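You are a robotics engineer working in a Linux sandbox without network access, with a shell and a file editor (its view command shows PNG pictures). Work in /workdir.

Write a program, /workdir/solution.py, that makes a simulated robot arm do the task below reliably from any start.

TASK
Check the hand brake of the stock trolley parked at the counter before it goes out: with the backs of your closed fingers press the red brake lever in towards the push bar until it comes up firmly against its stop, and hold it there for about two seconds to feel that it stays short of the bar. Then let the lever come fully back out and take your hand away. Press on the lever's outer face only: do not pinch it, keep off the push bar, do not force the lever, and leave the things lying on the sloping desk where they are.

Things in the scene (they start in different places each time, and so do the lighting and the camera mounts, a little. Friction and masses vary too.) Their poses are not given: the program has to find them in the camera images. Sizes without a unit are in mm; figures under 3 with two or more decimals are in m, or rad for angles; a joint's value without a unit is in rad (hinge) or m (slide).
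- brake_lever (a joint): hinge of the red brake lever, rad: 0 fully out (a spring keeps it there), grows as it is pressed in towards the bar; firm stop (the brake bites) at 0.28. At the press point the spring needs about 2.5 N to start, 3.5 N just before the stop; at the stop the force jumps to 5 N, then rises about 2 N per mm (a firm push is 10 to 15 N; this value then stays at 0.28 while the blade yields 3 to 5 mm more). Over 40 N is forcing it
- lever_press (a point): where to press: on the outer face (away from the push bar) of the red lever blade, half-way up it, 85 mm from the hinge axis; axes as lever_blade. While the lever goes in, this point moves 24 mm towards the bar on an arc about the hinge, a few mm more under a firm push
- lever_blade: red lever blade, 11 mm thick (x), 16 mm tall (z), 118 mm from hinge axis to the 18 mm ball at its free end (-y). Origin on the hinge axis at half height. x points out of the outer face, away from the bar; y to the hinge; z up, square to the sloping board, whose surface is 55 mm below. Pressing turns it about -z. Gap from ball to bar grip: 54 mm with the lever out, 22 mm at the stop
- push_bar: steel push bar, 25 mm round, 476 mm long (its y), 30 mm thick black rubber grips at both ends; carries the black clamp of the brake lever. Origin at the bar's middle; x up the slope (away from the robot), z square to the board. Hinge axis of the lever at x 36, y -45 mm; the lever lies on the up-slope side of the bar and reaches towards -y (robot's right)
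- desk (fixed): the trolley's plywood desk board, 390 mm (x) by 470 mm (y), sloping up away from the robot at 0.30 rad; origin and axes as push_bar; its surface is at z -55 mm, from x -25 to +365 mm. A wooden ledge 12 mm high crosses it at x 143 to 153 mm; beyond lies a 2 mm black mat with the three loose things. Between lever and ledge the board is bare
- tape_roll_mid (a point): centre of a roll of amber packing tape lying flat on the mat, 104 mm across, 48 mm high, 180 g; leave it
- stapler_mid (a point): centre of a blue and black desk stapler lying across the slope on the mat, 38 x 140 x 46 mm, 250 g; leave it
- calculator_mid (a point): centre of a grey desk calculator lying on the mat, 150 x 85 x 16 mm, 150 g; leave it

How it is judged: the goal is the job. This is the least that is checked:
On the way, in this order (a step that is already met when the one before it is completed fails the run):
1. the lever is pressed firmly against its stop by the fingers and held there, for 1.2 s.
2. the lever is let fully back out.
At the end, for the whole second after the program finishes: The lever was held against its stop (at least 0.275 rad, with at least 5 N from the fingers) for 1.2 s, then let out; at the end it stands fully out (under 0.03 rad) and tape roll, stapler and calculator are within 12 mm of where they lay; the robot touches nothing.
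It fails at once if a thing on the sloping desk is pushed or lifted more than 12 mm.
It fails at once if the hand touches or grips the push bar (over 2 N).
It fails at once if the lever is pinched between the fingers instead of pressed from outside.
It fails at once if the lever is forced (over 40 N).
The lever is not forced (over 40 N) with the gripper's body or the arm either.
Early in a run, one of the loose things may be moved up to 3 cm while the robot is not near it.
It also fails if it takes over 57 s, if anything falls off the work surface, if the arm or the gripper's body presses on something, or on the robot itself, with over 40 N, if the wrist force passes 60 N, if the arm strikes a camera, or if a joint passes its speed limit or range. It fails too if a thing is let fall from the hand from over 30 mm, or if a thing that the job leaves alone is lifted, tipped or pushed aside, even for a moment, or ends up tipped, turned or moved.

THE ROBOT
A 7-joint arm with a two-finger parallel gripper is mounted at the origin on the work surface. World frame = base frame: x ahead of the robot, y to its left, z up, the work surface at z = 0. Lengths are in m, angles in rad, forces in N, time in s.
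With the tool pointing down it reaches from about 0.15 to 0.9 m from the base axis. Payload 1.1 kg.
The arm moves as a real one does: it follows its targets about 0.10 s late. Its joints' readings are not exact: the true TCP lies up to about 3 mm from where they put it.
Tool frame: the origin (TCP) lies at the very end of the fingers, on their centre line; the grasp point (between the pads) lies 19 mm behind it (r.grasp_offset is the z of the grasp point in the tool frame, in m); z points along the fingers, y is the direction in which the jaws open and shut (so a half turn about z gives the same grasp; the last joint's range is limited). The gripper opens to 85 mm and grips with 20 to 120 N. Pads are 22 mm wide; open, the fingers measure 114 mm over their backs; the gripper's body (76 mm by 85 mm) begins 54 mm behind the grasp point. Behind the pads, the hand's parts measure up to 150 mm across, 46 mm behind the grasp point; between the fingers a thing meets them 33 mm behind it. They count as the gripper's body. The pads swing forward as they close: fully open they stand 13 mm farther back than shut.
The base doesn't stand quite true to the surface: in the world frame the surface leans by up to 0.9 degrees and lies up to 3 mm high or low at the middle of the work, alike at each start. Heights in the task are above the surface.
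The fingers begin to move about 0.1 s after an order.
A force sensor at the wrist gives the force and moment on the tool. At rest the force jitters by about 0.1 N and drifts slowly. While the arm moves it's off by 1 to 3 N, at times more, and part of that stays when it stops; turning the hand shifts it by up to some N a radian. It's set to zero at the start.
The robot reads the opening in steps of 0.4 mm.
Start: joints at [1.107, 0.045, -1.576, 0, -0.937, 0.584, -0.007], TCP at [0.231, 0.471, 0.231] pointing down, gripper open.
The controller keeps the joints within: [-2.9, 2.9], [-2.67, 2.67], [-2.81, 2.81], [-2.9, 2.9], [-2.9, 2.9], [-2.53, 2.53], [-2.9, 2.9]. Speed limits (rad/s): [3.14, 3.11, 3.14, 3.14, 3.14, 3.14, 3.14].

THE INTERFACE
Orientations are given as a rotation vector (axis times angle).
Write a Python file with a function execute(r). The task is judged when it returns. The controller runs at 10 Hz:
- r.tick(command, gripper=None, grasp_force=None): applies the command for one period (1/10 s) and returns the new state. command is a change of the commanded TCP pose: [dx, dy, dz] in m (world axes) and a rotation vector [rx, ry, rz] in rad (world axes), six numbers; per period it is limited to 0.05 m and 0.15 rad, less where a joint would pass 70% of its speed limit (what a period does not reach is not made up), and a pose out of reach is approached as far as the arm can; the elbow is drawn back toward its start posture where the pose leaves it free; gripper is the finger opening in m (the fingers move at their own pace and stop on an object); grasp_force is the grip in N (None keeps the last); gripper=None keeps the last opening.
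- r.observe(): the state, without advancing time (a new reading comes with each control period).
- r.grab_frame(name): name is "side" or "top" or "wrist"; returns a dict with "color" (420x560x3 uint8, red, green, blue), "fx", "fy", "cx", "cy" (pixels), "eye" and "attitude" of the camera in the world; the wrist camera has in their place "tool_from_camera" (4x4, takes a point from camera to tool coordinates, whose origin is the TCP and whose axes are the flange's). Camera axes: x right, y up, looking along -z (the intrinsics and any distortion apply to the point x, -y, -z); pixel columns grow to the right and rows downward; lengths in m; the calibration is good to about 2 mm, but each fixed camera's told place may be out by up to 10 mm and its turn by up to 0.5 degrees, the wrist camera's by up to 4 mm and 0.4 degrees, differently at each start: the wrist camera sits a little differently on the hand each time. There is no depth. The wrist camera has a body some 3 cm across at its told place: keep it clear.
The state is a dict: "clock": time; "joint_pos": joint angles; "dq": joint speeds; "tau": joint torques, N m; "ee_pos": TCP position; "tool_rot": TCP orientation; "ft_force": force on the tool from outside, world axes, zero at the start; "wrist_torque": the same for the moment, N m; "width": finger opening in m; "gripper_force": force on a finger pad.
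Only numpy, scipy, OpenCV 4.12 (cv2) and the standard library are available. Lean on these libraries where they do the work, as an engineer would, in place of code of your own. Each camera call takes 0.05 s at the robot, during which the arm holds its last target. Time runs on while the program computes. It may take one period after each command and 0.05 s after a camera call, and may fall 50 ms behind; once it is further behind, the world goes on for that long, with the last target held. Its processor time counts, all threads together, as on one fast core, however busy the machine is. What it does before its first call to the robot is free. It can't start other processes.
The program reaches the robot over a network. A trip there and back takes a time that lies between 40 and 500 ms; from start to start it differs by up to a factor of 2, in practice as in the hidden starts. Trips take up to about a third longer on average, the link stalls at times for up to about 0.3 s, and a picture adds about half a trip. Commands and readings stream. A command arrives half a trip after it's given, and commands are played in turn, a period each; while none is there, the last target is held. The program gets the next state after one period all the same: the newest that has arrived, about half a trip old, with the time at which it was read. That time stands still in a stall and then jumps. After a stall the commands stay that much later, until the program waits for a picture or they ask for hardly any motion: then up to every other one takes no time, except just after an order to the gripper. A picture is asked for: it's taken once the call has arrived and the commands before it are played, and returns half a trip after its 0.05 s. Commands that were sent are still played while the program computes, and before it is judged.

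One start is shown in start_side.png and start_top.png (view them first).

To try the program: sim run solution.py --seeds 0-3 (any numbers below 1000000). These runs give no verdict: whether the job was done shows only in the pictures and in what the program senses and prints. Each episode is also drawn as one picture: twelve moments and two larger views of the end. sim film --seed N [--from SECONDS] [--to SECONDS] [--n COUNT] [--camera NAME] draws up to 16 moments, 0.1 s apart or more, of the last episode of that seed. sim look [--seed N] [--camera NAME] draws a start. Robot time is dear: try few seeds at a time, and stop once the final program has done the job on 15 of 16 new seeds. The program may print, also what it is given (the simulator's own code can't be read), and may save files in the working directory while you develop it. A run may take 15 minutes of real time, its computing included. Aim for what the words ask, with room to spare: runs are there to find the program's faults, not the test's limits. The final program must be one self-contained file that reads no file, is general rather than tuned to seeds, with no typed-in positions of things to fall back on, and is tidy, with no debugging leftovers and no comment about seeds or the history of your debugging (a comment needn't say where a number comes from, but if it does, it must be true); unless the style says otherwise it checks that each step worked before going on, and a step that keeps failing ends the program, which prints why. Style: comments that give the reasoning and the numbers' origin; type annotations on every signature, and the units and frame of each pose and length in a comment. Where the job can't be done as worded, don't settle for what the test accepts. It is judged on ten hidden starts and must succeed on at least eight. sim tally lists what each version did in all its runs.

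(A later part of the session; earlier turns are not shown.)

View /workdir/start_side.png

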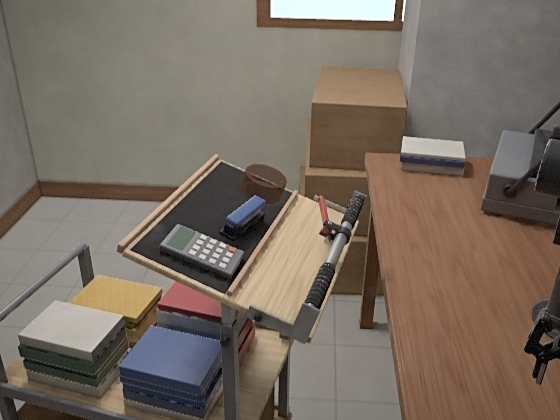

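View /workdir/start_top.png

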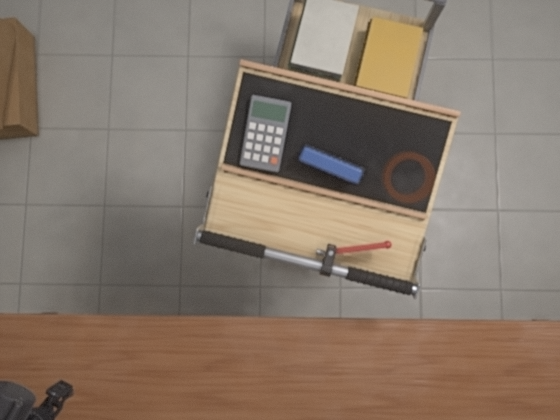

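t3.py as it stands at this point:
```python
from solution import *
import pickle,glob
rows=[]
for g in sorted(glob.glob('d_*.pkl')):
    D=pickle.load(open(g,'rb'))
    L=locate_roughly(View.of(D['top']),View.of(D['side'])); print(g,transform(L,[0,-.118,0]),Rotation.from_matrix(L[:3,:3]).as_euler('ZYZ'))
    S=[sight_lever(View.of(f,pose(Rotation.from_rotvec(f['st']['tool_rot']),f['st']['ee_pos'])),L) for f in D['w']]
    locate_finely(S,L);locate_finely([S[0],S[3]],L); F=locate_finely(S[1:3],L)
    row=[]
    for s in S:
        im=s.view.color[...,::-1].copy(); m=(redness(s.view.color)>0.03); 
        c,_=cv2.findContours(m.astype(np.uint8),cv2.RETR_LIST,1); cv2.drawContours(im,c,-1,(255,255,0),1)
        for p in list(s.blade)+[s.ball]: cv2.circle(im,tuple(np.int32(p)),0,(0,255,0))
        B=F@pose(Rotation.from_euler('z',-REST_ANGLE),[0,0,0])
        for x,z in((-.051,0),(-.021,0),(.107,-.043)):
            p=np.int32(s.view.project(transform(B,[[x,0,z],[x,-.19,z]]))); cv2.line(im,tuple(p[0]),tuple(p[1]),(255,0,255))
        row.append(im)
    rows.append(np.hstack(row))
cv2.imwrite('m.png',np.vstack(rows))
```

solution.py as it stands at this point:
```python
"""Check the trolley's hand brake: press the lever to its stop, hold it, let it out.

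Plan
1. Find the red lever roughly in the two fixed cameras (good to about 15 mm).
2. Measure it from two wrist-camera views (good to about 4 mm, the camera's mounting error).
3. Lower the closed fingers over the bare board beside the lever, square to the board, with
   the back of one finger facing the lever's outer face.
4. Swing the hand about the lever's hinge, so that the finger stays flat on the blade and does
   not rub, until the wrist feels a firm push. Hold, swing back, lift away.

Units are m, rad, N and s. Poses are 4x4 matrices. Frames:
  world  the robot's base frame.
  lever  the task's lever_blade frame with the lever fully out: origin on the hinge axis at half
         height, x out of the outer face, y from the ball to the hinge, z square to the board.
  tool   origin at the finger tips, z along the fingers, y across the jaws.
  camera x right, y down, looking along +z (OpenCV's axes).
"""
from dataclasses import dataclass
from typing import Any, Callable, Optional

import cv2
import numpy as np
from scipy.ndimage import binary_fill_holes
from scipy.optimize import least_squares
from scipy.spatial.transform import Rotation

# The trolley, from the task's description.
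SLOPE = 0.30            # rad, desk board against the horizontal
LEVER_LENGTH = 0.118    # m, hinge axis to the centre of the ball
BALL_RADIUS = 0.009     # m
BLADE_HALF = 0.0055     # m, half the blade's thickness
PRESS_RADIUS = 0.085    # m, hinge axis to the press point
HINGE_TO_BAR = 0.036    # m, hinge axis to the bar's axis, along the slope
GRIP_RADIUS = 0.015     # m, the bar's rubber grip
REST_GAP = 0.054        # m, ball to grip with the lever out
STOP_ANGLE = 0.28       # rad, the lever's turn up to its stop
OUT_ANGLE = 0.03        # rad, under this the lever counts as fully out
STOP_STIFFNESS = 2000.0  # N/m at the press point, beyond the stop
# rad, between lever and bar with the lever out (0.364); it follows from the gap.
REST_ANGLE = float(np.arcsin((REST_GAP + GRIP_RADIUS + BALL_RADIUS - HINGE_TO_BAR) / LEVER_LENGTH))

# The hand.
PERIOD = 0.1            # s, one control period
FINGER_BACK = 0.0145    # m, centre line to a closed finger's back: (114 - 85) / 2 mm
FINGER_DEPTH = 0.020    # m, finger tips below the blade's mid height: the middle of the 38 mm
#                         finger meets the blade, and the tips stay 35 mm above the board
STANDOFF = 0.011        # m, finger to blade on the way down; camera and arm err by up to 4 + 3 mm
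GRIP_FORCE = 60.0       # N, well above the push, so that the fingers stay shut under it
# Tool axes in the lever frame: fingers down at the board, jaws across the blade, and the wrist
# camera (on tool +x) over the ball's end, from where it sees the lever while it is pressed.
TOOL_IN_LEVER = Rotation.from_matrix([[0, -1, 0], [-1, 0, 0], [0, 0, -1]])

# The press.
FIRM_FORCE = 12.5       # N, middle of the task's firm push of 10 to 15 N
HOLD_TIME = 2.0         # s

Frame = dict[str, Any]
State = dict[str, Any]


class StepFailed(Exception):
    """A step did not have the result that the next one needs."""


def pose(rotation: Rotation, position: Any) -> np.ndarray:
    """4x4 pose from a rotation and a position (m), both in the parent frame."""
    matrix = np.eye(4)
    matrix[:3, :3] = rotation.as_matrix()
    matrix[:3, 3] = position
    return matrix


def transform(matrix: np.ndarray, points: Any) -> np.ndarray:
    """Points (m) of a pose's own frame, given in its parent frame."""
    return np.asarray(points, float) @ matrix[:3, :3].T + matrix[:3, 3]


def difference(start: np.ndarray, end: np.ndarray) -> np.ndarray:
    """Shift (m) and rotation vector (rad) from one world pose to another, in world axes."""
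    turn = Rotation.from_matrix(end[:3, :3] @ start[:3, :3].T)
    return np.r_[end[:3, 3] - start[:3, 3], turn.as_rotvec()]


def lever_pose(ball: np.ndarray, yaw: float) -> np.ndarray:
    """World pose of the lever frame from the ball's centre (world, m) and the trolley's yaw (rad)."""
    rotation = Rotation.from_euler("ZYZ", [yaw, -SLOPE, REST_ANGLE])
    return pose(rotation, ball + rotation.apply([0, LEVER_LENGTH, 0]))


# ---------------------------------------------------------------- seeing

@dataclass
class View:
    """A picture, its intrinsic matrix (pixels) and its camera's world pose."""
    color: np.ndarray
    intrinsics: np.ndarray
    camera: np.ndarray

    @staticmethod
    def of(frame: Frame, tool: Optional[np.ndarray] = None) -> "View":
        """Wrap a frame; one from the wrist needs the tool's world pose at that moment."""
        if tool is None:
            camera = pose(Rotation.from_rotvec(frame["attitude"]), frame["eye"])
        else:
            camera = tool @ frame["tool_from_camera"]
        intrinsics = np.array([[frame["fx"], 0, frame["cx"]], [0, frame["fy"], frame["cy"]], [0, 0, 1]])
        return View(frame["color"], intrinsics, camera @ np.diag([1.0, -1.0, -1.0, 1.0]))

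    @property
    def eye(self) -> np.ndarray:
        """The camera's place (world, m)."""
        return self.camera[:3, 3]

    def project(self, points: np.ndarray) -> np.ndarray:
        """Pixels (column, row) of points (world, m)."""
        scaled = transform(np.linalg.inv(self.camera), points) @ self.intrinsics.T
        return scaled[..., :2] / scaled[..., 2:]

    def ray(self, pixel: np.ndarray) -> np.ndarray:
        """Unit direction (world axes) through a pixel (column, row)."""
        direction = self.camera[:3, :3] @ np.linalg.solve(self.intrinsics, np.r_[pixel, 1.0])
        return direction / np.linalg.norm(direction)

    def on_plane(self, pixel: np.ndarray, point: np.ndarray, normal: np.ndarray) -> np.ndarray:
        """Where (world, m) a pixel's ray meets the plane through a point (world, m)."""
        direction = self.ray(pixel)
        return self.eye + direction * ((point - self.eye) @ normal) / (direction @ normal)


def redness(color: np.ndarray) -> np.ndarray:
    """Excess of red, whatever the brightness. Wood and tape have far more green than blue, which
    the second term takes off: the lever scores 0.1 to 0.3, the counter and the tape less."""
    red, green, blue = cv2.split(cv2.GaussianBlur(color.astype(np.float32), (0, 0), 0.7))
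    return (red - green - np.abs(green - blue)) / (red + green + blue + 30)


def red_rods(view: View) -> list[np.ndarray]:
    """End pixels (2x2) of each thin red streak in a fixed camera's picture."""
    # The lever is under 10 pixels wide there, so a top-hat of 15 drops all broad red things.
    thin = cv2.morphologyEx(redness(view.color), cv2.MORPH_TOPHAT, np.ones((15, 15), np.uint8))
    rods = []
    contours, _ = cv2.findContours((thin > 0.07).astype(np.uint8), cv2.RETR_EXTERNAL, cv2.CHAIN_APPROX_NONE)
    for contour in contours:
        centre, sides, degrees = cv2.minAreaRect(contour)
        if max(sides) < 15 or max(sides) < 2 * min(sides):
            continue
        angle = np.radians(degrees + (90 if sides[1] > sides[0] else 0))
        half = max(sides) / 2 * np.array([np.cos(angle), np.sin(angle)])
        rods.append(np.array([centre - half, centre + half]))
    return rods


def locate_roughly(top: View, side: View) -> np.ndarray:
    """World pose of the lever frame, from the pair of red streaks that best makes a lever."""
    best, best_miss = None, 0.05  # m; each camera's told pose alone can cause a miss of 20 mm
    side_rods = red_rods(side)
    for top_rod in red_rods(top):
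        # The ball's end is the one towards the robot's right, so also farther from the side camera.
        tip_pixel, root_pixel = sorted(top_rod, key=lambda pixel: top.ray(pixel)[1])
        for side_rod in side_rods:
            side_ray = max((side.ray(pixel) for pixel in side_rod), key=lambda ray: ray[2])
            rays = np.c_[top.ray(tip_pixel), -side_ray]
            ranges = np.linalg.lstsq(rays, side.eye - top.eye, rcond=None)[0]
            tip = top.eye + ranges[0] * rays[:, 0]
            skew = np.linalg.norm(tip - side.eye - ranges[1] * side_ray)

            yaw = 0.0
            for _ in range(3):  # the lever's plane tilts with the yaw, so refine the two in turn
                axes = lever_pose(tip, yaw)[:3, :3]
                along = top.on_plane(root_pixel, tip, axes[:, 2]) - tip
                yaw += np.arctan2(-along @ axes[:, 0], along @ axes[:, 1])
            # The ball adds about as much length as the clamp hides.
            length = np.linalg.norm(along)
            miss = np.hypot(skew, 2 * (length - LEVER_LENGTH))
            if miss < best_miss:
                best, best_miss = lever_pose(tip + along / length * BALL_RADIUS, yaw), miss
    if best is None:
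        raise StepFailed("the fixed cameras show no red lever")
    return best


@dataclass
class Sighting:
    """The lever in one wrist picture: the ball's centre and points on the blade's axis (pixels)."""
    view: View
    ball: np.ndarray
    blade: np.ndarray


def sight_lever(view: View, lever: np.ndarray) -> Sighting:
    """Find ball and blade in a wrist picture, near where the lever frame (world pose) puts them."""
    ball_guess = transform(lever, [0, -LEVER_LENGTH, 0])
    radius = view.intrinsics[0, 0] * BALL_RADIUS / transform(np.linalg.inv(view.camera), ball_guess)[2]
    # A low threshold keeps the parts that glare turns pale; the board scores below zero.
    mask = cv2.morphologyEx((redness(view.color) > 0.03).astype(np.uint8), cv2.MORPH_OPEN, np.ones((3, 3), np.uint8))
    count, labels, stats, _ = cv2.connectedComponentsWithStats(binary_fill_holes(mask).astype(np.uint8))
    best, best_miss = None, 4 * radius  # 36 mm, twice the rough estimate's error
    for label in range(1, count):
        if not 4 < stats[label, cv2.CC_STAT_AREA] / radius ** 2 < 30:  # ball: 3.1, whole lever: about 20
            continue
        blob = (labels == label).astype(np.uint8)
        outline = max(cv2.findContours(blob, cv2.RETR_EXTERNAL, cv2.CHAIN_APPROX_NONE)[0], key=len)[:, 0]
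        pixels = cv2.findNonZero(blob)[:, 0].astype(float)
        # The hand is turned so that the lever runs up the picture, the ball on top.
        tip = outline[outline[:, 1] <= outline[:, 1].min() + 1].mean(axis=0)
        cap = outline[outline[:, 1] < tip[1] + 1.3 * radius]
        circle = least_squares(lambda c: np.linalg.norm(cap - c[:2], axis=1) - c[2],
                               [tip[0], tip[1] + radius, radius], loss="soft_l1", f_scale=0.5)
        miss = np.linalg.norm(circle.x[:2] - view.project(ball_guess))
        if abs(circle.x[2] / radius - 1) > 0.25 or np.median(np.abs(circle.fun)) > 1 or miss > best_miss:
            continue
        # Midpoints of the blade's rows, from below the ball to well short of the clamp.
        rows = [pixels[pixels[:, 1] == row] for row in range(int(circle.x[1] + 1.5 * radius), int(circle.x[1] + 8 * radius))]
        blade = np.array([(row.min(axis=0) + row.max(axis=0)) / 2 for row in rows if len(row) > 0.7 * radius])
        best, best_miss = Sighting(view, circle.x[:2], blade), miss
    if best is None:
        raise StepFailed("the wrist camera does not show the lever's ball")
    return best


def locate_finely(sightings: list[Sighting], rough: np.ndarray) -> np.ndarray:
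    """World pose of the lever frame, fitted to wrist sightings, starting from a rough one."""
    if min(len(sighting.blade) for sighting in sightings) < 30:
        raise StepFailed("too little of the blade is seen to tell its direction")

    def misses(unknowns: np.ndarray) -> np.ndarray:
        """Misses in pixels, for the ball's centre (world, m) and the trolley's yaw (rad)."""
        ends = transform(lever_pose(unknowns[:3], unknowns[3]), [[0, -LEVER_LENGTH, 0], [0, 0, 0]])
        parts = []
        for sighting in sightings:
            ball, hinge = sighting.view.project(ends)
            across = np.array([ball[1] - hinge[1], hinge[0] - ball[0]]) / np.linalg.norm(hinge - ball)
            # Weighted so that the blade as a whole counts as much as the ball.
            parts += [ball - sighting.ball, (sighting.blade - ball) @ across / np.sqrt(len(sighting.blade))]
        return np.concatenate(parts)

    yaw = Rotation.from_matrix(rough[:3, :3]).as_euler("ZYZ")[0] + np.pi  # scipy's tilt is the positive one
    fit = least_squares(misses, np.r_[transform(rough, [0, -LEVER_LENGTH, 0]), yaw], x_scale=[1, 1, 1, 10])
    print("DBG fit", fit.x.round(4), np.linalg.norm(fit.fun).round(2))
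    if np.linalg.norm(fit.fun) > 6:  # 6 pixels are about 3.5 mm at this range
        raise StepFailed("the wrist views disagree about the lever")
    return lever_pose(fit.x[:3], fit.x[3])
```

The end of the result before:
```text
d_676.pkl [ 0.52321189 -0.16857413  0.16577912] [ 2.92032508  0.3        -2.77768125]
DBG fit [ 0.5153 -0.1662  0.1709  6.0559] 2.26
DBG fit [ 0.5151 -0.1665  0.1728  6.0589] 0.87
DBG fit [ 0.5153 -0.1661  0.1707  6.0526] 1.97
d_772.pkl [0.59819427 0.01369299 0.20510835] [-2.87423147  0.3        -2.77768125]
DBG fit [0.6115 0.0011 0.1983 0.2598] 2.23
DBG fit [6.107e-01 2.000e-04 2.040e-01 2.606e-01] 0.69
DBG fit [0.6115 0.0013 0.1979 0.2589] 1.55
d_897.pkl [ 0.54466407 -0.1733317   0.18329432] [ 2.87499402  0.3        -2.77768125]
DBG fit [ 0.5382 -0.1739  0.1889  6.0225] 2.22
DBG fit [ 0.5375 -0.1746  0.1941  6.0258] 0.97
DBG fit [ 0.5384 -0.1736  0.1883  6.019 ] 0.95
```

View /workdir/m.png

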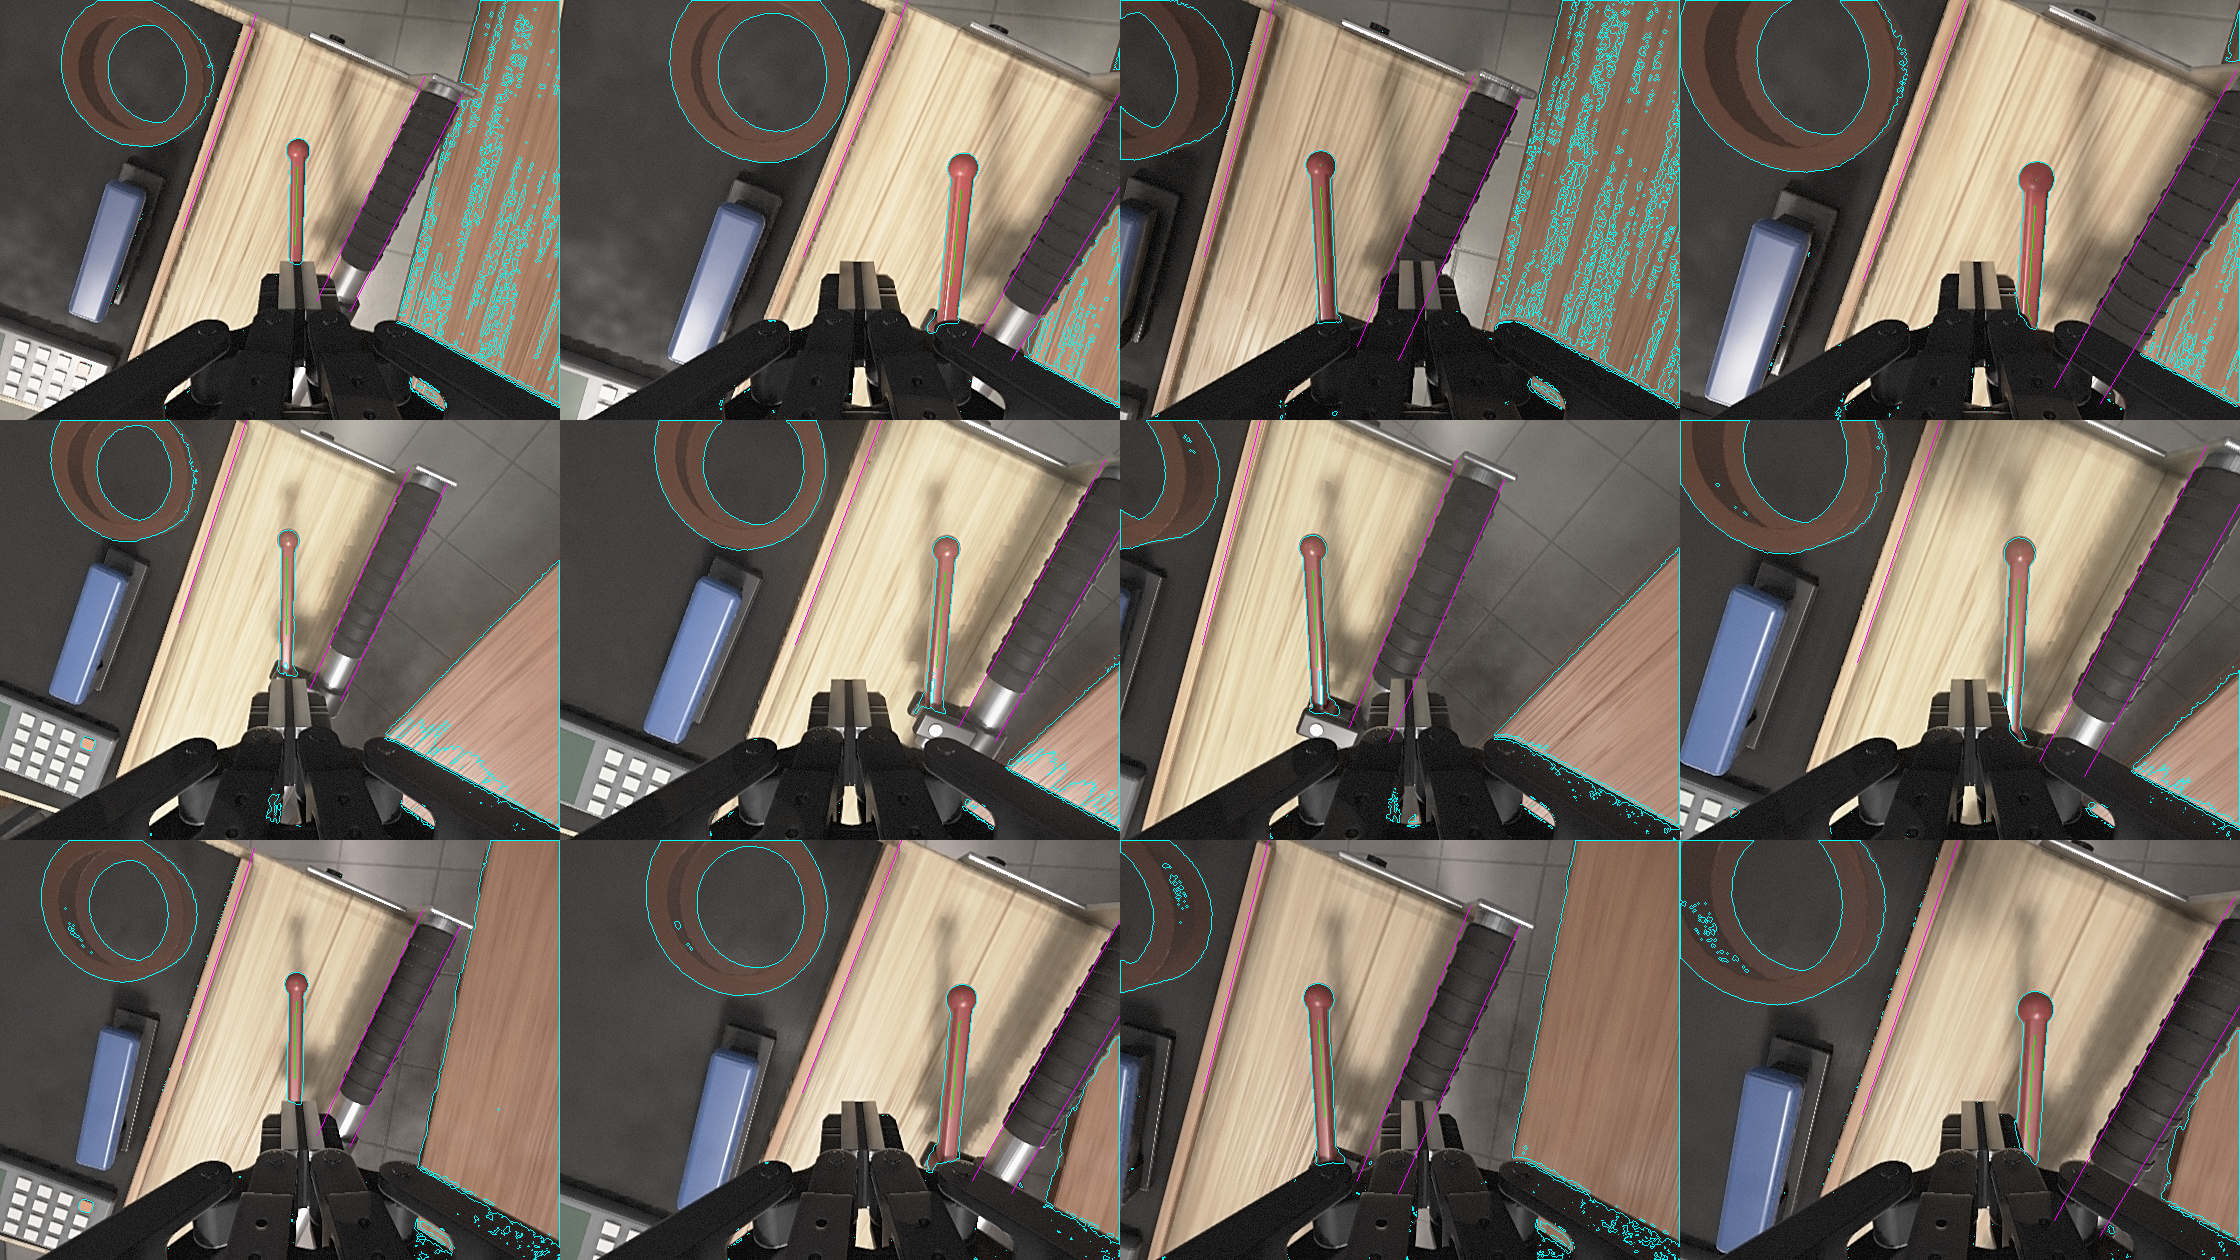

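```bash
cd /workdir; python3 - <<'E'
s=open('solution.py').read()
s=s.replace('''    # A low threshold keeps the parts that glare turns pale; the board scores below zero.
    mask = cv2.morphologyEx((redness(view.color) > 0.03).astype(np.uint8), cv2.MORPH_OPEN, np.ones((3, 3), np.uint8))
''','''    # The light's colour varies, so take the board's and the lever's redness from a patch around
    # the ball, of which the lever fills under a tenth. Cutting nearer the board's level keeps the
    # parts that glare turns pale.
    red = redness(view.color)
    patch = cv2.getRectSubPix(red, (int(8 * radius),) * 2, tuple(view.project(ball_guess)))
    board, paint = np.percentile(patch, [40, 98])
    mask = (red > board + 0.4 * (paint - board)).astype(np.uint8)
    mask = cv2.morphologyEx(mask, cv2.MORPH_OPEN, np.ones((3, 3), np.uint8))
''')
s=s.replace('''    yaw = Rotation.from_matrix(rough[:3, :3]).as_euler("ZYZ")[0] + np.pi  # scipy's tilt is the positive one
''','''    yaw = np.arctan2(-rough[1, 2], -rough[0, 2])  # the board's normal leans down the slope
''')
s+='''

# ---------------------------------------------------------------- moving

class Arm:
    """The robot, with a record of the pose it was sent to, since its readings arrive late."""

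    def __init__(self, robot: Any) -> None:
        self.robot = robot
        self.state: State = robot.observe()
        self.target = self.tool  # world pose of the TCP, as commanded

    @property
    def tool(self) -> np.ndarray:
        """World pose of the TCP in the newest reading."""
        return pose(Rotation.from_rotvec(self.state["tool_rot"]), self.state["ee_pos"])

    def step(self, target: np.ndarray, **gripper: float) -> None:
        """Command a nearby world pose for one period."""
        self.state = self.robot.tick(difference(self.target, target), **gripper)
        self.target = target

    def wait(self, seconds: float) -> None:
        """Hold the commanded pose."""
        for _ in range(round(seconds / PERIOD)):
            self.step(self.target)

    def move(self, goal: np.ndarray, speed: float, guard: Optional[Callable[[], None]] = None) -> None:
        """Go straight to a world pose at a mean speed (m/s), calling the guard every period."""
        start, change = self.target, difference(self.target, goal)
        # 0.7 rad/s on average peaks at 0.105 rad a period, inside the controller's 0.15.
        seconds = max(np.linalg.norm(change[:3]) / speed, np.linalg.norm(change[3:]) / 0.7, 0.4)
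        for phase in np.linspace(0, 1, int(np.ceil(seconds / PERIOD)) + 1)[1:]:
            part = change * phase ** 2 * (3 - 2 * phase)
            self.step(pose(Rotation.from_rotvec(part[3:]) * Rotation.from_matrix(start[:3, :3]), start[:3, 3] + part[:3]))
            if guard:
                guard()

    def look(self) -> View:
        """Come to rest and take a wrist picture. A picture waits for all commands before it to be
        played, so the state is up to date afterwards, however slow the link."""
        self.wait(0.4)  # four times the arm's lag
        frame = self.robot.grab_frame("wrist")
        self.step(self.target)
        return View.of(frame, self.tool)
'''
open('solution.py','w').write(s)
open('exp.py','w').write(s+'''
import pickle
def hand_at(L,travel,h=0,depth=FINGER_DEPTH):
    return L@pose(Rotation.from_euler('z',-max(travel,0)/PRESS_RADIUS),[0,0,0])@pose(TOOL_IN_LEVER,[BLADE_HALF+FINGER_BACK-min(travel,0),-PRESS_RADIUS,h-depth])
def execute(r):
    a=Arm(r); L=locate_roughly(View.of(r.grab_frame('top')),View.of(r.grab_frame('side')))
    a.step(a.target,gripper=0.0,grasp_force=GRIP_FORCE)
    up=a.target.copy(); up[2,3]+=0.1; a.move(up,.2); S=[]
    for x in(-.05,.06):
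        a.move(L@pose(TOOL_IN_LEVER,[x,-.08,.1]),.25); S.append(sight_lever(a.look(),L))
    L=locate_finely(S,L)
    a.move(hand_at(L,-STANDOFF,.05),.1)
    log=[];V=[]
    for d in (.012,.020,.028):
        a.move(hand_at(L,-STANDOFF,0,d),.05); V.append(a.look()); f0=a.state['ft_force'].copy(); m0=a.state['wrist_torque'].copy(); s=-STANDOFF
        def rec():
            T=a.tool; Rm=T[:3,:3]; F=Rm.T@(a.state['ft_force']-f0); M=Rm.T@(a.state['wrist_torque']-m0)
            p=transform(np.linalg.inv(L),T[:3,3])
            sm=(np.arctan2(.02,.085)-np.arctan2(p[0],-p[1]))*.085
            log.append([a.state['clock'],s,sm,*F,*M,a.state['width'],p[2]]); return -F[1]
        while s<0.040:
            s+=0.0012 if s<0.018 else 0.0005; a.step(hand_at(L,s,0,d))
            if rec()>9: break
        for _ in range(12): a.step(a.target); rec()
        V.append(a.look())
        while s>-STANDOFF+1e-6:
            s=max(s-.002,-STANDOFF); a.step(hand_at(L,s,0,d)); rec()
        for _ in range(6): a.step(a.target); rec()
    a.move(hand_at(L,-STANDOFF,.1),.1)
    pickle.dump((np.array(log),[(v.color,v.intrinsics,v.camera) for v in V],L),open('log.pkl','wb'))
''')
E
python3 t3.py; sim run exp.py --seeds 3
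cat > t4.py <<'E'
import pickle,numpy as np,cv2
np.set_printoptions(suppress=True,linewidth=200,precision=2)
l,V,L=pickle.load(open('log.pkl','rb')); l[:,[1,2,9,10]]*=1000;l[:,6:9]*=1000
for i,x in enumerate(l):
    if i%3==0 or x[4]<-5: print(x)
cv2.imwrite('m.png',np.vstack([np.hstack([v[0][...,::-1] for v in V[k::2]]) for k in(0,1)]))
E
python3 t4.py
```

View /workdir/m.png

```text
d_676.pkl [ 0.52321189 -0.16857413  0.16577912] [ 2.92032508  0.3        -2.77768125]
DBG fit [ 0.5152 -0.1662  0.171  -0.2262] 2.36
DBG fit [ 0.5151 -0.1665  0.1723 -0.2223] 0.88
DBG fit [ 0.5152 -0.1661  0.1709 -0.2305] 2.07
d_772.pkl [0.59819427 0.01369299 0.20510835] [-2.87423147  0.3        -2.77768125]
DBG fit [0.6115 0.001  0.1983 0.2592] 2.24
DBG fit [6.108e-01 3.000e-04 2.037e-01 2.612e-01] 0.74
DBG fit [0.6114 0.0012 0.198  0.2571] 1.65
d_897.pkl [ 0.54466407 -0.1733317   0.18329432] [ 2.87499402  0.3        -2.77768125]
DBG fit [ 0.5381 -0.1739  0.1894 -0.2607] 2.26
DBG fit [ 0.5374 -0.1746  0.1945 -0.2578] 0.97
DBG fit [ 0.5382 -0.1737  0.1889 -0.2634] 1.24
seed 3: ran (44.93 s)
  peaks (forces smoothed over 0.04 s; joint_speed as a share of its limit): {'wrist_N': 10.89, 'joint_speed': 0.29}
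  printed:
    DBG fit [ 0.5472 -0.1651  0.1852  0.0487] 1.26
seed 3 drawn, picture: /workdir/pics/film_5_3.png
1 run
[  9.2   -9.8  -10.54   0.19   0.21   0.29  -2.62 -19.19  -4.7    0.   -11.56]
[  9.51  -6.2   -9.69   0.4   -0.42  -0.27   1.52  -3.33 -10.87   0.   -13.1 ]
[  9.81  -2.6   -6.28   0.34   0.04  -0.15  -6.76  -7.24  -6.31   0.   -12.04]
[ 10.1    1.    -2.68   0.15  -0.5    0.05   1.37  -4.8   -8.32   0.   -11.41]
[ 10.38   4.6    0.78   0.03   0.17  -0.12  -2.98  -7.3    2.79   0.   -11.39]
[  10.71    8.2     4.19   -0.17   -2.56    0.24  412.32 -114.62  -13.6    -0.    -11.24]
[ 11.01  11.8    8.14  -0.19  -2.96   0.09 450.35 -57.88 -21.9   -0.   -11.29]
[ 11.28  15.4   11.42   0.16  -2.48   0.01 467.36  -0.86 -21.71  -0.   -11.29]
[ 11.57  19.    15.03   0.53  -2.62  -0.65 508.6  104.62 -30.49  -0.   -11.3 ]
[ 11.9   20.5   18.64   1.67  -3.1   -0.53 545.29 239.76 -45.92  -0.   -11.28]
[ 12.2   22.    20.08   2.35  -2.92  -0.84 572.19 378.37 -62.33  -0.   -11.29]
[ 12.5   23.5   21.62   3.17  -3.4   -1.06 590.16 523.   -64.54  -0.   -11.29]
[ 12.79  25.    23.1    3.84  -3.48  -1.41 613.25 650.35 -73.44  -0.   -11.3 ]
[ 13.11  26.5   24.69   4.37  -3.45  -1.   629.66 724.59 -85.71  -0.   -11.29]
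[ 13.38  28.    25.96   4.14  -4.43  -1.1  770.58 668.83 -84.    -0.   -11.26]
[ 13.51  28.5   26.09   3.71  -5.11  -0.72 891.07 657.54 -84.28  -0.   -11.14]
[ 13.61  29.    26.37   3.54  -5.25  -0.15 962.42 620.83 -84.05  -0.   -11.1 ]
[  13.71   29.5    26.63    3.54   -5.81   -0.41 1038.74  595.44  -83.94   -0.    -11.05]
[  13.8    30.     26.86    3.46   -5.89   -0.8  1108.01  579.49  -90.87   -0.    -10.97]
[  13.9    30.5    27.15    3.15   -6.41   -0.36 1192.59  532.51  -80.92   -0.    -10.97]
[  13.99   31.     27.39    3.09   -6.96   -0.52 1263.52  511.62  -81.5    -0.    -10.92]
[  14.11   31.5    27.69    2.47   -7.25    0.02 1343.34  467.6   -79.53   -0.    -10.85]
[  14.2    32.     27.96    2.34   -7.64    0.28 1417.35  448.77  -84.44   -0.    -10.8 ]
[  14.31   32.5    28.22    2.26   -8.35    0.38 1501.17  409.28  -89.95   -0.    -10.73]
[  14.4    33.     28.47    2.58   -8.63    0.43 1573.37  377.04  -88.33   -0.    -10.67]
[  14.51   33.5    28.76    1.81   -8.97    0.54 1649.35  351.08  -91.82   -0.    -10.62]
[  14.61   34.     29.02    1.85   -9.39    0.49 1723.71  311.27  -85.37   -0.    -10.59]
[  14.7    34.     29.26    1.56   -9.45    0.51 1782.85  286.75  -94.42   -0.    -10.52]
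[  14.8    34.     29.5     1.76  -10.05    0.78 1866.03  260.28  -93.52   -0.    -10.47]
[  14.9    34.     29.67    1.78   -9.97    0.94 1906.98  246.35  -94.41   -0.    -10.44]
[  14.93   34.     29.68    1.66  -10.28    0.81 1902.9   247.75  -81.79   -0.    -10.43]
[  14.93   34.     29.68    1.66  -10.28    0.81 1902.9   247.75  -81.79   -0.    -10.43]
[  15.2    34.     29.66    1.85  -10.34    1.06 1907.39  260.88  -92.46   -0.    -10.43]
[  15.31   34.     29.65    1.65  -10.17    1.07 1902.19  258.51  -89.48   -0.    -10.41]
[  15.4    34.     29.66    1.75  -10.09    0.87 1908.91  258.62  -85.11   -0.    -10.42]
[  15.5    34.     29.68    1.47  -10.3     0.9  1898.52  259.21  -96.13   -0.    -10.39]
[  15.61   34.     29.65    1.46  -10.1     0.91 1901.76  254.23  -86.03   -0.    -10.42]
[  15.71   34.     29.65    1.86  -10.21    1.05 1901.81  256.01  -85.25   -0.    -10.4 ]
[  15.81   34.     29.68    1.71  -10.2     0.88 1911.84  260.97  -88.31   -0.    -10.44]
[  16.72   32.     29.64    1.7   -10.31    1.02 1900.32  251.34  -87.51   -0.    -10.4 ]
[  16.84   30.     29.67    1.61  -10.33    1.   1905.74  257.73  -85.08   -0.    -10.42]
[  16.94   28.     29.64   -1.03   -9.83    0.81 1855.86  -93.35  -56.4    -0.    -10.43]
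[  17.04   26.     29.26    1.55   -9.79    0.61 1773.67  277.2   -81.04   -0.    -10.42]
[  17.12   24.     27.91    3.11   -8.19    1.28 1455.97  465.13  -84.76   -0.    -10.27]
[  17.24   22.     26.37    6.01   -5.63    1.01 1048.58  985.48 -116.54   -0.    -10.42]
[ 17.51  16.    23.07   3.43  -2.76  -0.02 552.65 525.72 -52.36  -0.   -11.08]
[ 17.83  10.    15.06   0.56  -2.4   -1.48 451.15 143.24 -35.35  -0.   -11.55]
[  18.13    4.      8.95   -0.11   -2.12   -1.6   368.41 -185.17   -3.88   -0.    -11.7 ]
[  18.44   -2.      2.98   -2.13   -1.61   -0.78  318.34 -359.86   14.25   -0.    -11.72]
[ 18.73  -8.    -2.35   0.01  -0.23   0.   -11.02  -1.76  -0.65   0.   -11.61]
[ 19.04 -11.    -8.51   0.29   0.11  -0.21  -3.98  -5.13  -1.32   0.   -11.44]
[ 19.34 -11.   -10.63   0.49   0.19  -0.38  -5.22  -3.96  -2.51   0.   -11.44]
[ 20.82  -9.8  -10.38  -0.07  -0.38  -0.15  10.77  -8.76   3.59   0.   -19.5 ]
[ 21.13  -6.2   -9.04  -0.02  -0.65   0.11  16.24  -2.44  -0.31   0.   -21.32]
[ 21.43  -2.6   -6.09   0.38  -0.66   0.02  13.73   1.83  -4.75   0.   -19.98]
[ 21.72   1.    -2.51   0.33  -0.75  -0.38   8.69  -5.95   1.63   0.   -19.44]
[ 22.02   4.6    1.05  -0.32  -0.47   0.56  14.53 -12.33  -7.43   0.   -19.39]
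[  22.32    8.2     4.18   -1.2    -2.83    0.16  407.7  -137.03   -4.63   -0.    -19.25]
[ 22.63  11.8    8.13  -0.2   -3.18  -0.06 449.17 -55.31 -18.84  -0.   -19.28]
[ 22.93  15.4   11.81   0.4   -3.51   0.   477.28  17.78 -23.92  -0.   -19.28]
[ 23.23  19.    15.32   0.25  -3.85  -0.18 511.28 117.38 -26.22  -0.   -19.26]
[ 23.53  20.5   18.63   1.33  -3.43  -0.17 539.16 236.14 -39.57  -0.   -19.26]
[ 23.82  22.    20.03   1.99  -3.8   -0.74 560.88 381.15 -53.92  -0.   -19.29]
[ 24.13  23.5   21.62   2.75  -3.7   -0.63 587.97 528.35 -64.37  -0.   -19.28]
[ 24.43  25.    23.14   3.74  -3.59  -1.07 607.55 650.52 -76.29  -0.   -19.31]
[ 24.73  26.5   24.72   3.29  -3.67  -0.79 607.64 592.76 -70.41  -0.   -19.4 ]
[ 25.02  28.    25.81   2.65  -5.39  -0.62 827.77 524.23 -75.04  -0.   -19.33]
[ 25.12  28.5   26.06   2.39  -5.33  -0.12 895.74 495.88 -77.19  -0.   -19.25]
[ 25.23  29.    26.3    2.54  -6.07  -0.04 972.28 468.16 -72.93  -0.   -19.2 ]
[  25.32   29.5    26.57    2.17   -6.41   -0.43 1048.66  452.91  -79.09   -0.    -19.11]
[  25.4    30.     26.77    2.17   -6.64   -0.1  1103.94  426.46  -73.25   -0.    -19.07]
[  25.5    30.5    27.04    2.25   -6.87    0.12 1180.03  394.94  -72.05   -0.    -19.04]
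[  25.63   31.     27.4     2.2    -7.77    0.35 1270.39  348.79  -75.72   -0.    -18.98]
[  25.73   31.5    27.6     1.75   -7.81    0.23 1341.74  328.24  -76.59   -0.    -18.91]
[  25.83   32.     27.92    1.57   -8.55    0.23 1430.6   290.21  -85.49   -0.    -18.84]
[  25.92   32.5    28.12    1.34   -8.95    0.37 1486.69  275.78  -73.74   -0.    -18.81]
[  26.02   33.     28.37    1.11   -9.11    0.98 1562.67  239.78  -75.3    -0.    -18.77]
[  26.12   33.     28.69    0.71   -9.62    0.88 1638.95  206.38  -75.31   -0.    -18.73]
[  26.23   33.     28.96    0.38  -10.17    1.02 1710.41  173.23  -79.08   -0.    -18.65]
[  26.32   33.     29.1     0.62  -10.33    1.08 1756.22  160.87  -78.32   -0.    -18.61]
[  26.43   33.     29.1     0.81  -10.21    1.18 1758.27  167.59  -76.07   -0.    -18.57]
[  26.53   33.     29.05    0.61  -10.44    1.29 1754.28  167.16  -82.4    -0.    -18.6 ]
[  26.63   33.     29.03    0.62  -10.25    1.27 1756.58  172.24  -80.48   -0.    -18.57]
[  26.72   33.     29.1     0.62  -10.38    1.29 1757.08  168.71  -82.31   -0.    -18.59]
[  26.83   33.     29.1     0.57  -10.05    1.34 1753.08  172.16  -81.38   -0.    -18.59]
[  26.93   33.     29.09    0.61  -10.25    1.23 1756.97  170.38  -77.59   -0.    -18.59]
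[  27.02   33.     29.08    0.7   -10.18    1.4  1757.18  165.73  -83.81   -0.    -18.58]
[  27.12   33.     29.1     0.73  -10.31    1.03 1758.39  177.22  -79.72   -0.    -18.61]
[  27.23   33.     29.08    0.92  -10.26    1.14 1755.34  166.43  -82.36   -0.    -18.6 ]
[  28.14   31.     29.09    0.82  -10.49    1.4  1755.25  168.1   -74.32   -0.    -18.59]
[  28.23   29.     29.08    0.89  -10.13    1.38 1759.38  168.76  -81.5    -0.    -18.58]
[  28.34   27.     29.09   -1.89   -9.78    0.87 1697.4  -261.97  -36.15   -0.    -18.61]
[  28.43   25.     28.62    1.11   -9.77    1.31 1629.24  226.5   -76.38   -0.    -18.57]
[  28.54   23.     26.97    3.45   -7.34    1.72 1204.41  591.6   -86.46   -0.    -18.48]
[ 28.63  21.    25.81   5.    -5.12   1.46 915.15 847.44 -96.27  -0.   -18.62]
[ 28.84  17.    23.6    3.12  -3.29   0.17 554.19 537.1  -51.07  -0.   -19.05]
[ 29.14  11.    16.26   1.05  -2.96  -0.84 455.79 212.71 -35.77  -0.   -19.52]
[ 29.43   5.    10.15  -0.49  -3.15  -1.08 388.62 -85.12  -7.19  -0.   -19.7 ]
[  29.72   -1.      4.45   -1.92   -2.24   -0.59  330.09 -342.31   15.59   -0.    -19.71]
[ 30.01  -7.    -0.69   0.28  -0.32   0.03   4.69  -4.71  -4.37   0.   -19.66]
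[ 30.32 -11.    -7.24   0.43  -0.27   0.47  15.29   0.3   -5.77   0.   -19.44]
[ 30.64 -11.   -10.67   0.17  -0.01   0.28  17.12  -8.2   -0.83   0.   -19.46]
[ 32.16  -9.8  -10.41  -0.03  -0.16   0.32   9.05  -6.    -2.72   0.   -27.51]
[ 32.45  -6.2   -9.13   0.09  -0.12   0.11   9.96  -7.08   5.15   0.   -29.21]
[ 32.76  -2.6   -6.01  -0.24  -0.14   0.07   8.43  -5.82   1.09   0.   -27.99]
[ 33.06   1.    -2.33  -0.2   -0.6    0.23   5.88 -11.26  -1.31   0.   -27.42]
[ 33.34   4.6    1.07   0.09  -0.15   0.06   6.87  -3.53   1.06   0.   -27.42]
[  33.63    8.2     3.86   -1.46   -2.46    0.85  377.73 -127.77   -1.64   -0.    -27.25]
[ 33.96  11.8    8.09  -0.42  -2.77   0.31 414.47 -51.18 -15.73  -0.   -27.3 ]
[ 34.24  15.4   11.53  -0.13  -2.79   0.28 445.66  25.77 -22.36  -0.   -27.29]
[ 34.55  19.    15.19   0.89  -3.45   0.13 472.42 137.97 -35.62  -0.   -27.28]
[ 34.86  20.5   18.64   1.16  -3.4   -0.13 509.24 262.89 -42.84  -0.   -27.26]
[ 35.16  22.    20.1    2.17  -2.91  -0.56 526.81 412.71 -53.42  -0.   -27.31]
[ 35.45  23.5   21.57   3.    -3.41  -0.81 551.19 543.28 -64.1   -0.   -27.3 ]
[ 35.75  25.    23.15   3.92  -3.9   -0.44 569.73 568.4  -76.36  -0.   -27.33]
[ 36.04  26.5   24.65   3.06  -3.57  -0.87 582.47 557.71 -80.54  -0.   -27.41]
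[ 36.36  28.    25.72   2.73  -4.66  -0.5  803.1  509.54 -64.78  -0.   -27.26]
[ 36.56  29.    26.28   2.4   -5.92  -0.22 948.06 455.89 -79.51  -0.   -27.17]
[  36.66   29.5    26.54    2.14   -5.86   -0.42 1023.97  429.07  -71.82   -0.    -27.12]
[  36.73   30.     26.75    2.3    -6.55    0.02 1074.66  410.58  -80.9    -0.    -27.11]
[  36.86   30.5    27.09    2.08   -6.92    0.09 1167.26  371.98  -72.87   -0.    -27.03]
[  36.95   31.     27.33    1.89   -7.45    0.47 1227.94  351.08  -72.08   -0.    -26.97]
[  36.95   31.5    27.33    1.89   -7.45    0.47 1227.94  351.08  -72.08   -0.    -26.97]
[  37.14   32.     27.86    1.77   -8.6     0.84 1382.4   297.31  -75.     -0.    -26.88]
[  37.25   32.5    28.      1.29   -8.72    0.62 1419.04  281.11  -75.78   -0.    -26.79]
[  37.34   33.     28.12    1.33   -8.94    0.3  1461.48  264.73  -78.29   -0.    -26.79]
[  37.45   33.5    28.43    1.27   -9.8     0.52 1537.58  229.38  -79.46   -0.    -26.75]
[  37.55   33.5    28.67    1.31  -10.13    1.23 1611.2   196.52  -78.72   -0.    -26.67]
[  37.65   33.5    28.95    0.91  -10.65    0.88 1682.45  169.8   -76.4    -0.    -26.63]
[  37.76   33.5    29.23    0.74  -10.6     1.5  1757.46  142.21  -73.92   -0.    -26.56]
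[  37.85   33.5    29.32    0.95  -10.59    1.47 1788.11  144.97  -82.36   -0.    -26.51]
[  37.96   33.5    29.3     0.91  -10.52    1.64 1786.35  153.    -69.71   -0.    -26.5 ]
[  38.05   33.5    29.27    0.82  -10.7     1.48 1786.97  151.7   -80.25   -0.    -26.48]
[  38.15   33.5    29.33    0.67  -10.6     1.31 1785.35  152.09  -82.79   -0.    -26.51]
[  38.25   33.5    29.33    0.79  -10.63    1.23 1784.35  153.19  -81.16   -0.    -26.52]
[  38.35   33.5    29.32    0.59  -10.54    1.4  1784.64  157.56  -83.78   -0.    -26.52]
[  38.42   33.5    29.33    0.84  -10.5     1.29 1785.19  146.46  -82.2    -0.    -26.52]
[  38.53   33.5    29.31    0.69  -10.57    1.36 1785.83  151.53  -79.27   -0.    -26.5 ]
[  38.63   33.5    29.3     0.76  -10.45    1.31 1784.76  152.33  -72.85   -0.    -26.51]
[  39.53   31.5    29.32    0.67  -10.34    1.26 1780.1   150.97  -76.05   -0.    -26.51]
[  39.63   29.5    29.34    0.93  -10.74    1.44 1782.54  152.25  -82.33   -0.    -26.52]
[  39.73   27.5    29.32   -1.87   -9.9     1.2  1732.83 -264.44  -42.69   -0.    -26.52]
[  39.83   25.5    28.86    0.82   -9.35    1.68 1647.05  148.37  -65.64   -0.    -26.46]
[  39.94   23.5    27.16    3.2    -7.13    1.68 1264.86  542.14  -93.05   -0.    -26.36]
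[ 40.04  21.5   25.91   4.8   -5.21   1.18 942.74 792.02 -98.04  -0.   -26.52]
[ 40.13  19.5   25.26   3.7   -2.67   0.66 526.14 532.46 -63.44  -0.   -26.8 ]
[ 40.43  13.5   19.33   1.84  -2.65  -0.16 464.44 324.4  -42.68  -0.   -27.28]
[ 40.73   7.5   12.62   0.12  -2.17  -0.92 391.55  28.1  -13.7   -0.   -27.63]
[  41.03    1.5     6.48   -2.03   -1.97   -1.    319.9  -310.04   14.39   -0.    -27.75]
[  41.31   -4.5     1.18   -0.74   -1.1    -0.04  108.9  -114.1     1.9    -0.    -27.69]
[ 41.64 -10.5   -4.87  -0.25   0.13  -0.1    8.26  -4.75  -2.52   0.   -27.47]
[ 41.93 -11.   -10.15  -0.02   0.03  -0.37  14.05  -3.03   5.07   0.   -27.43]
[ 42.24 -11.   -10.62   0.23   0.26  -0.07  -5.94   2.96   7.26   0.   -27.45]
```

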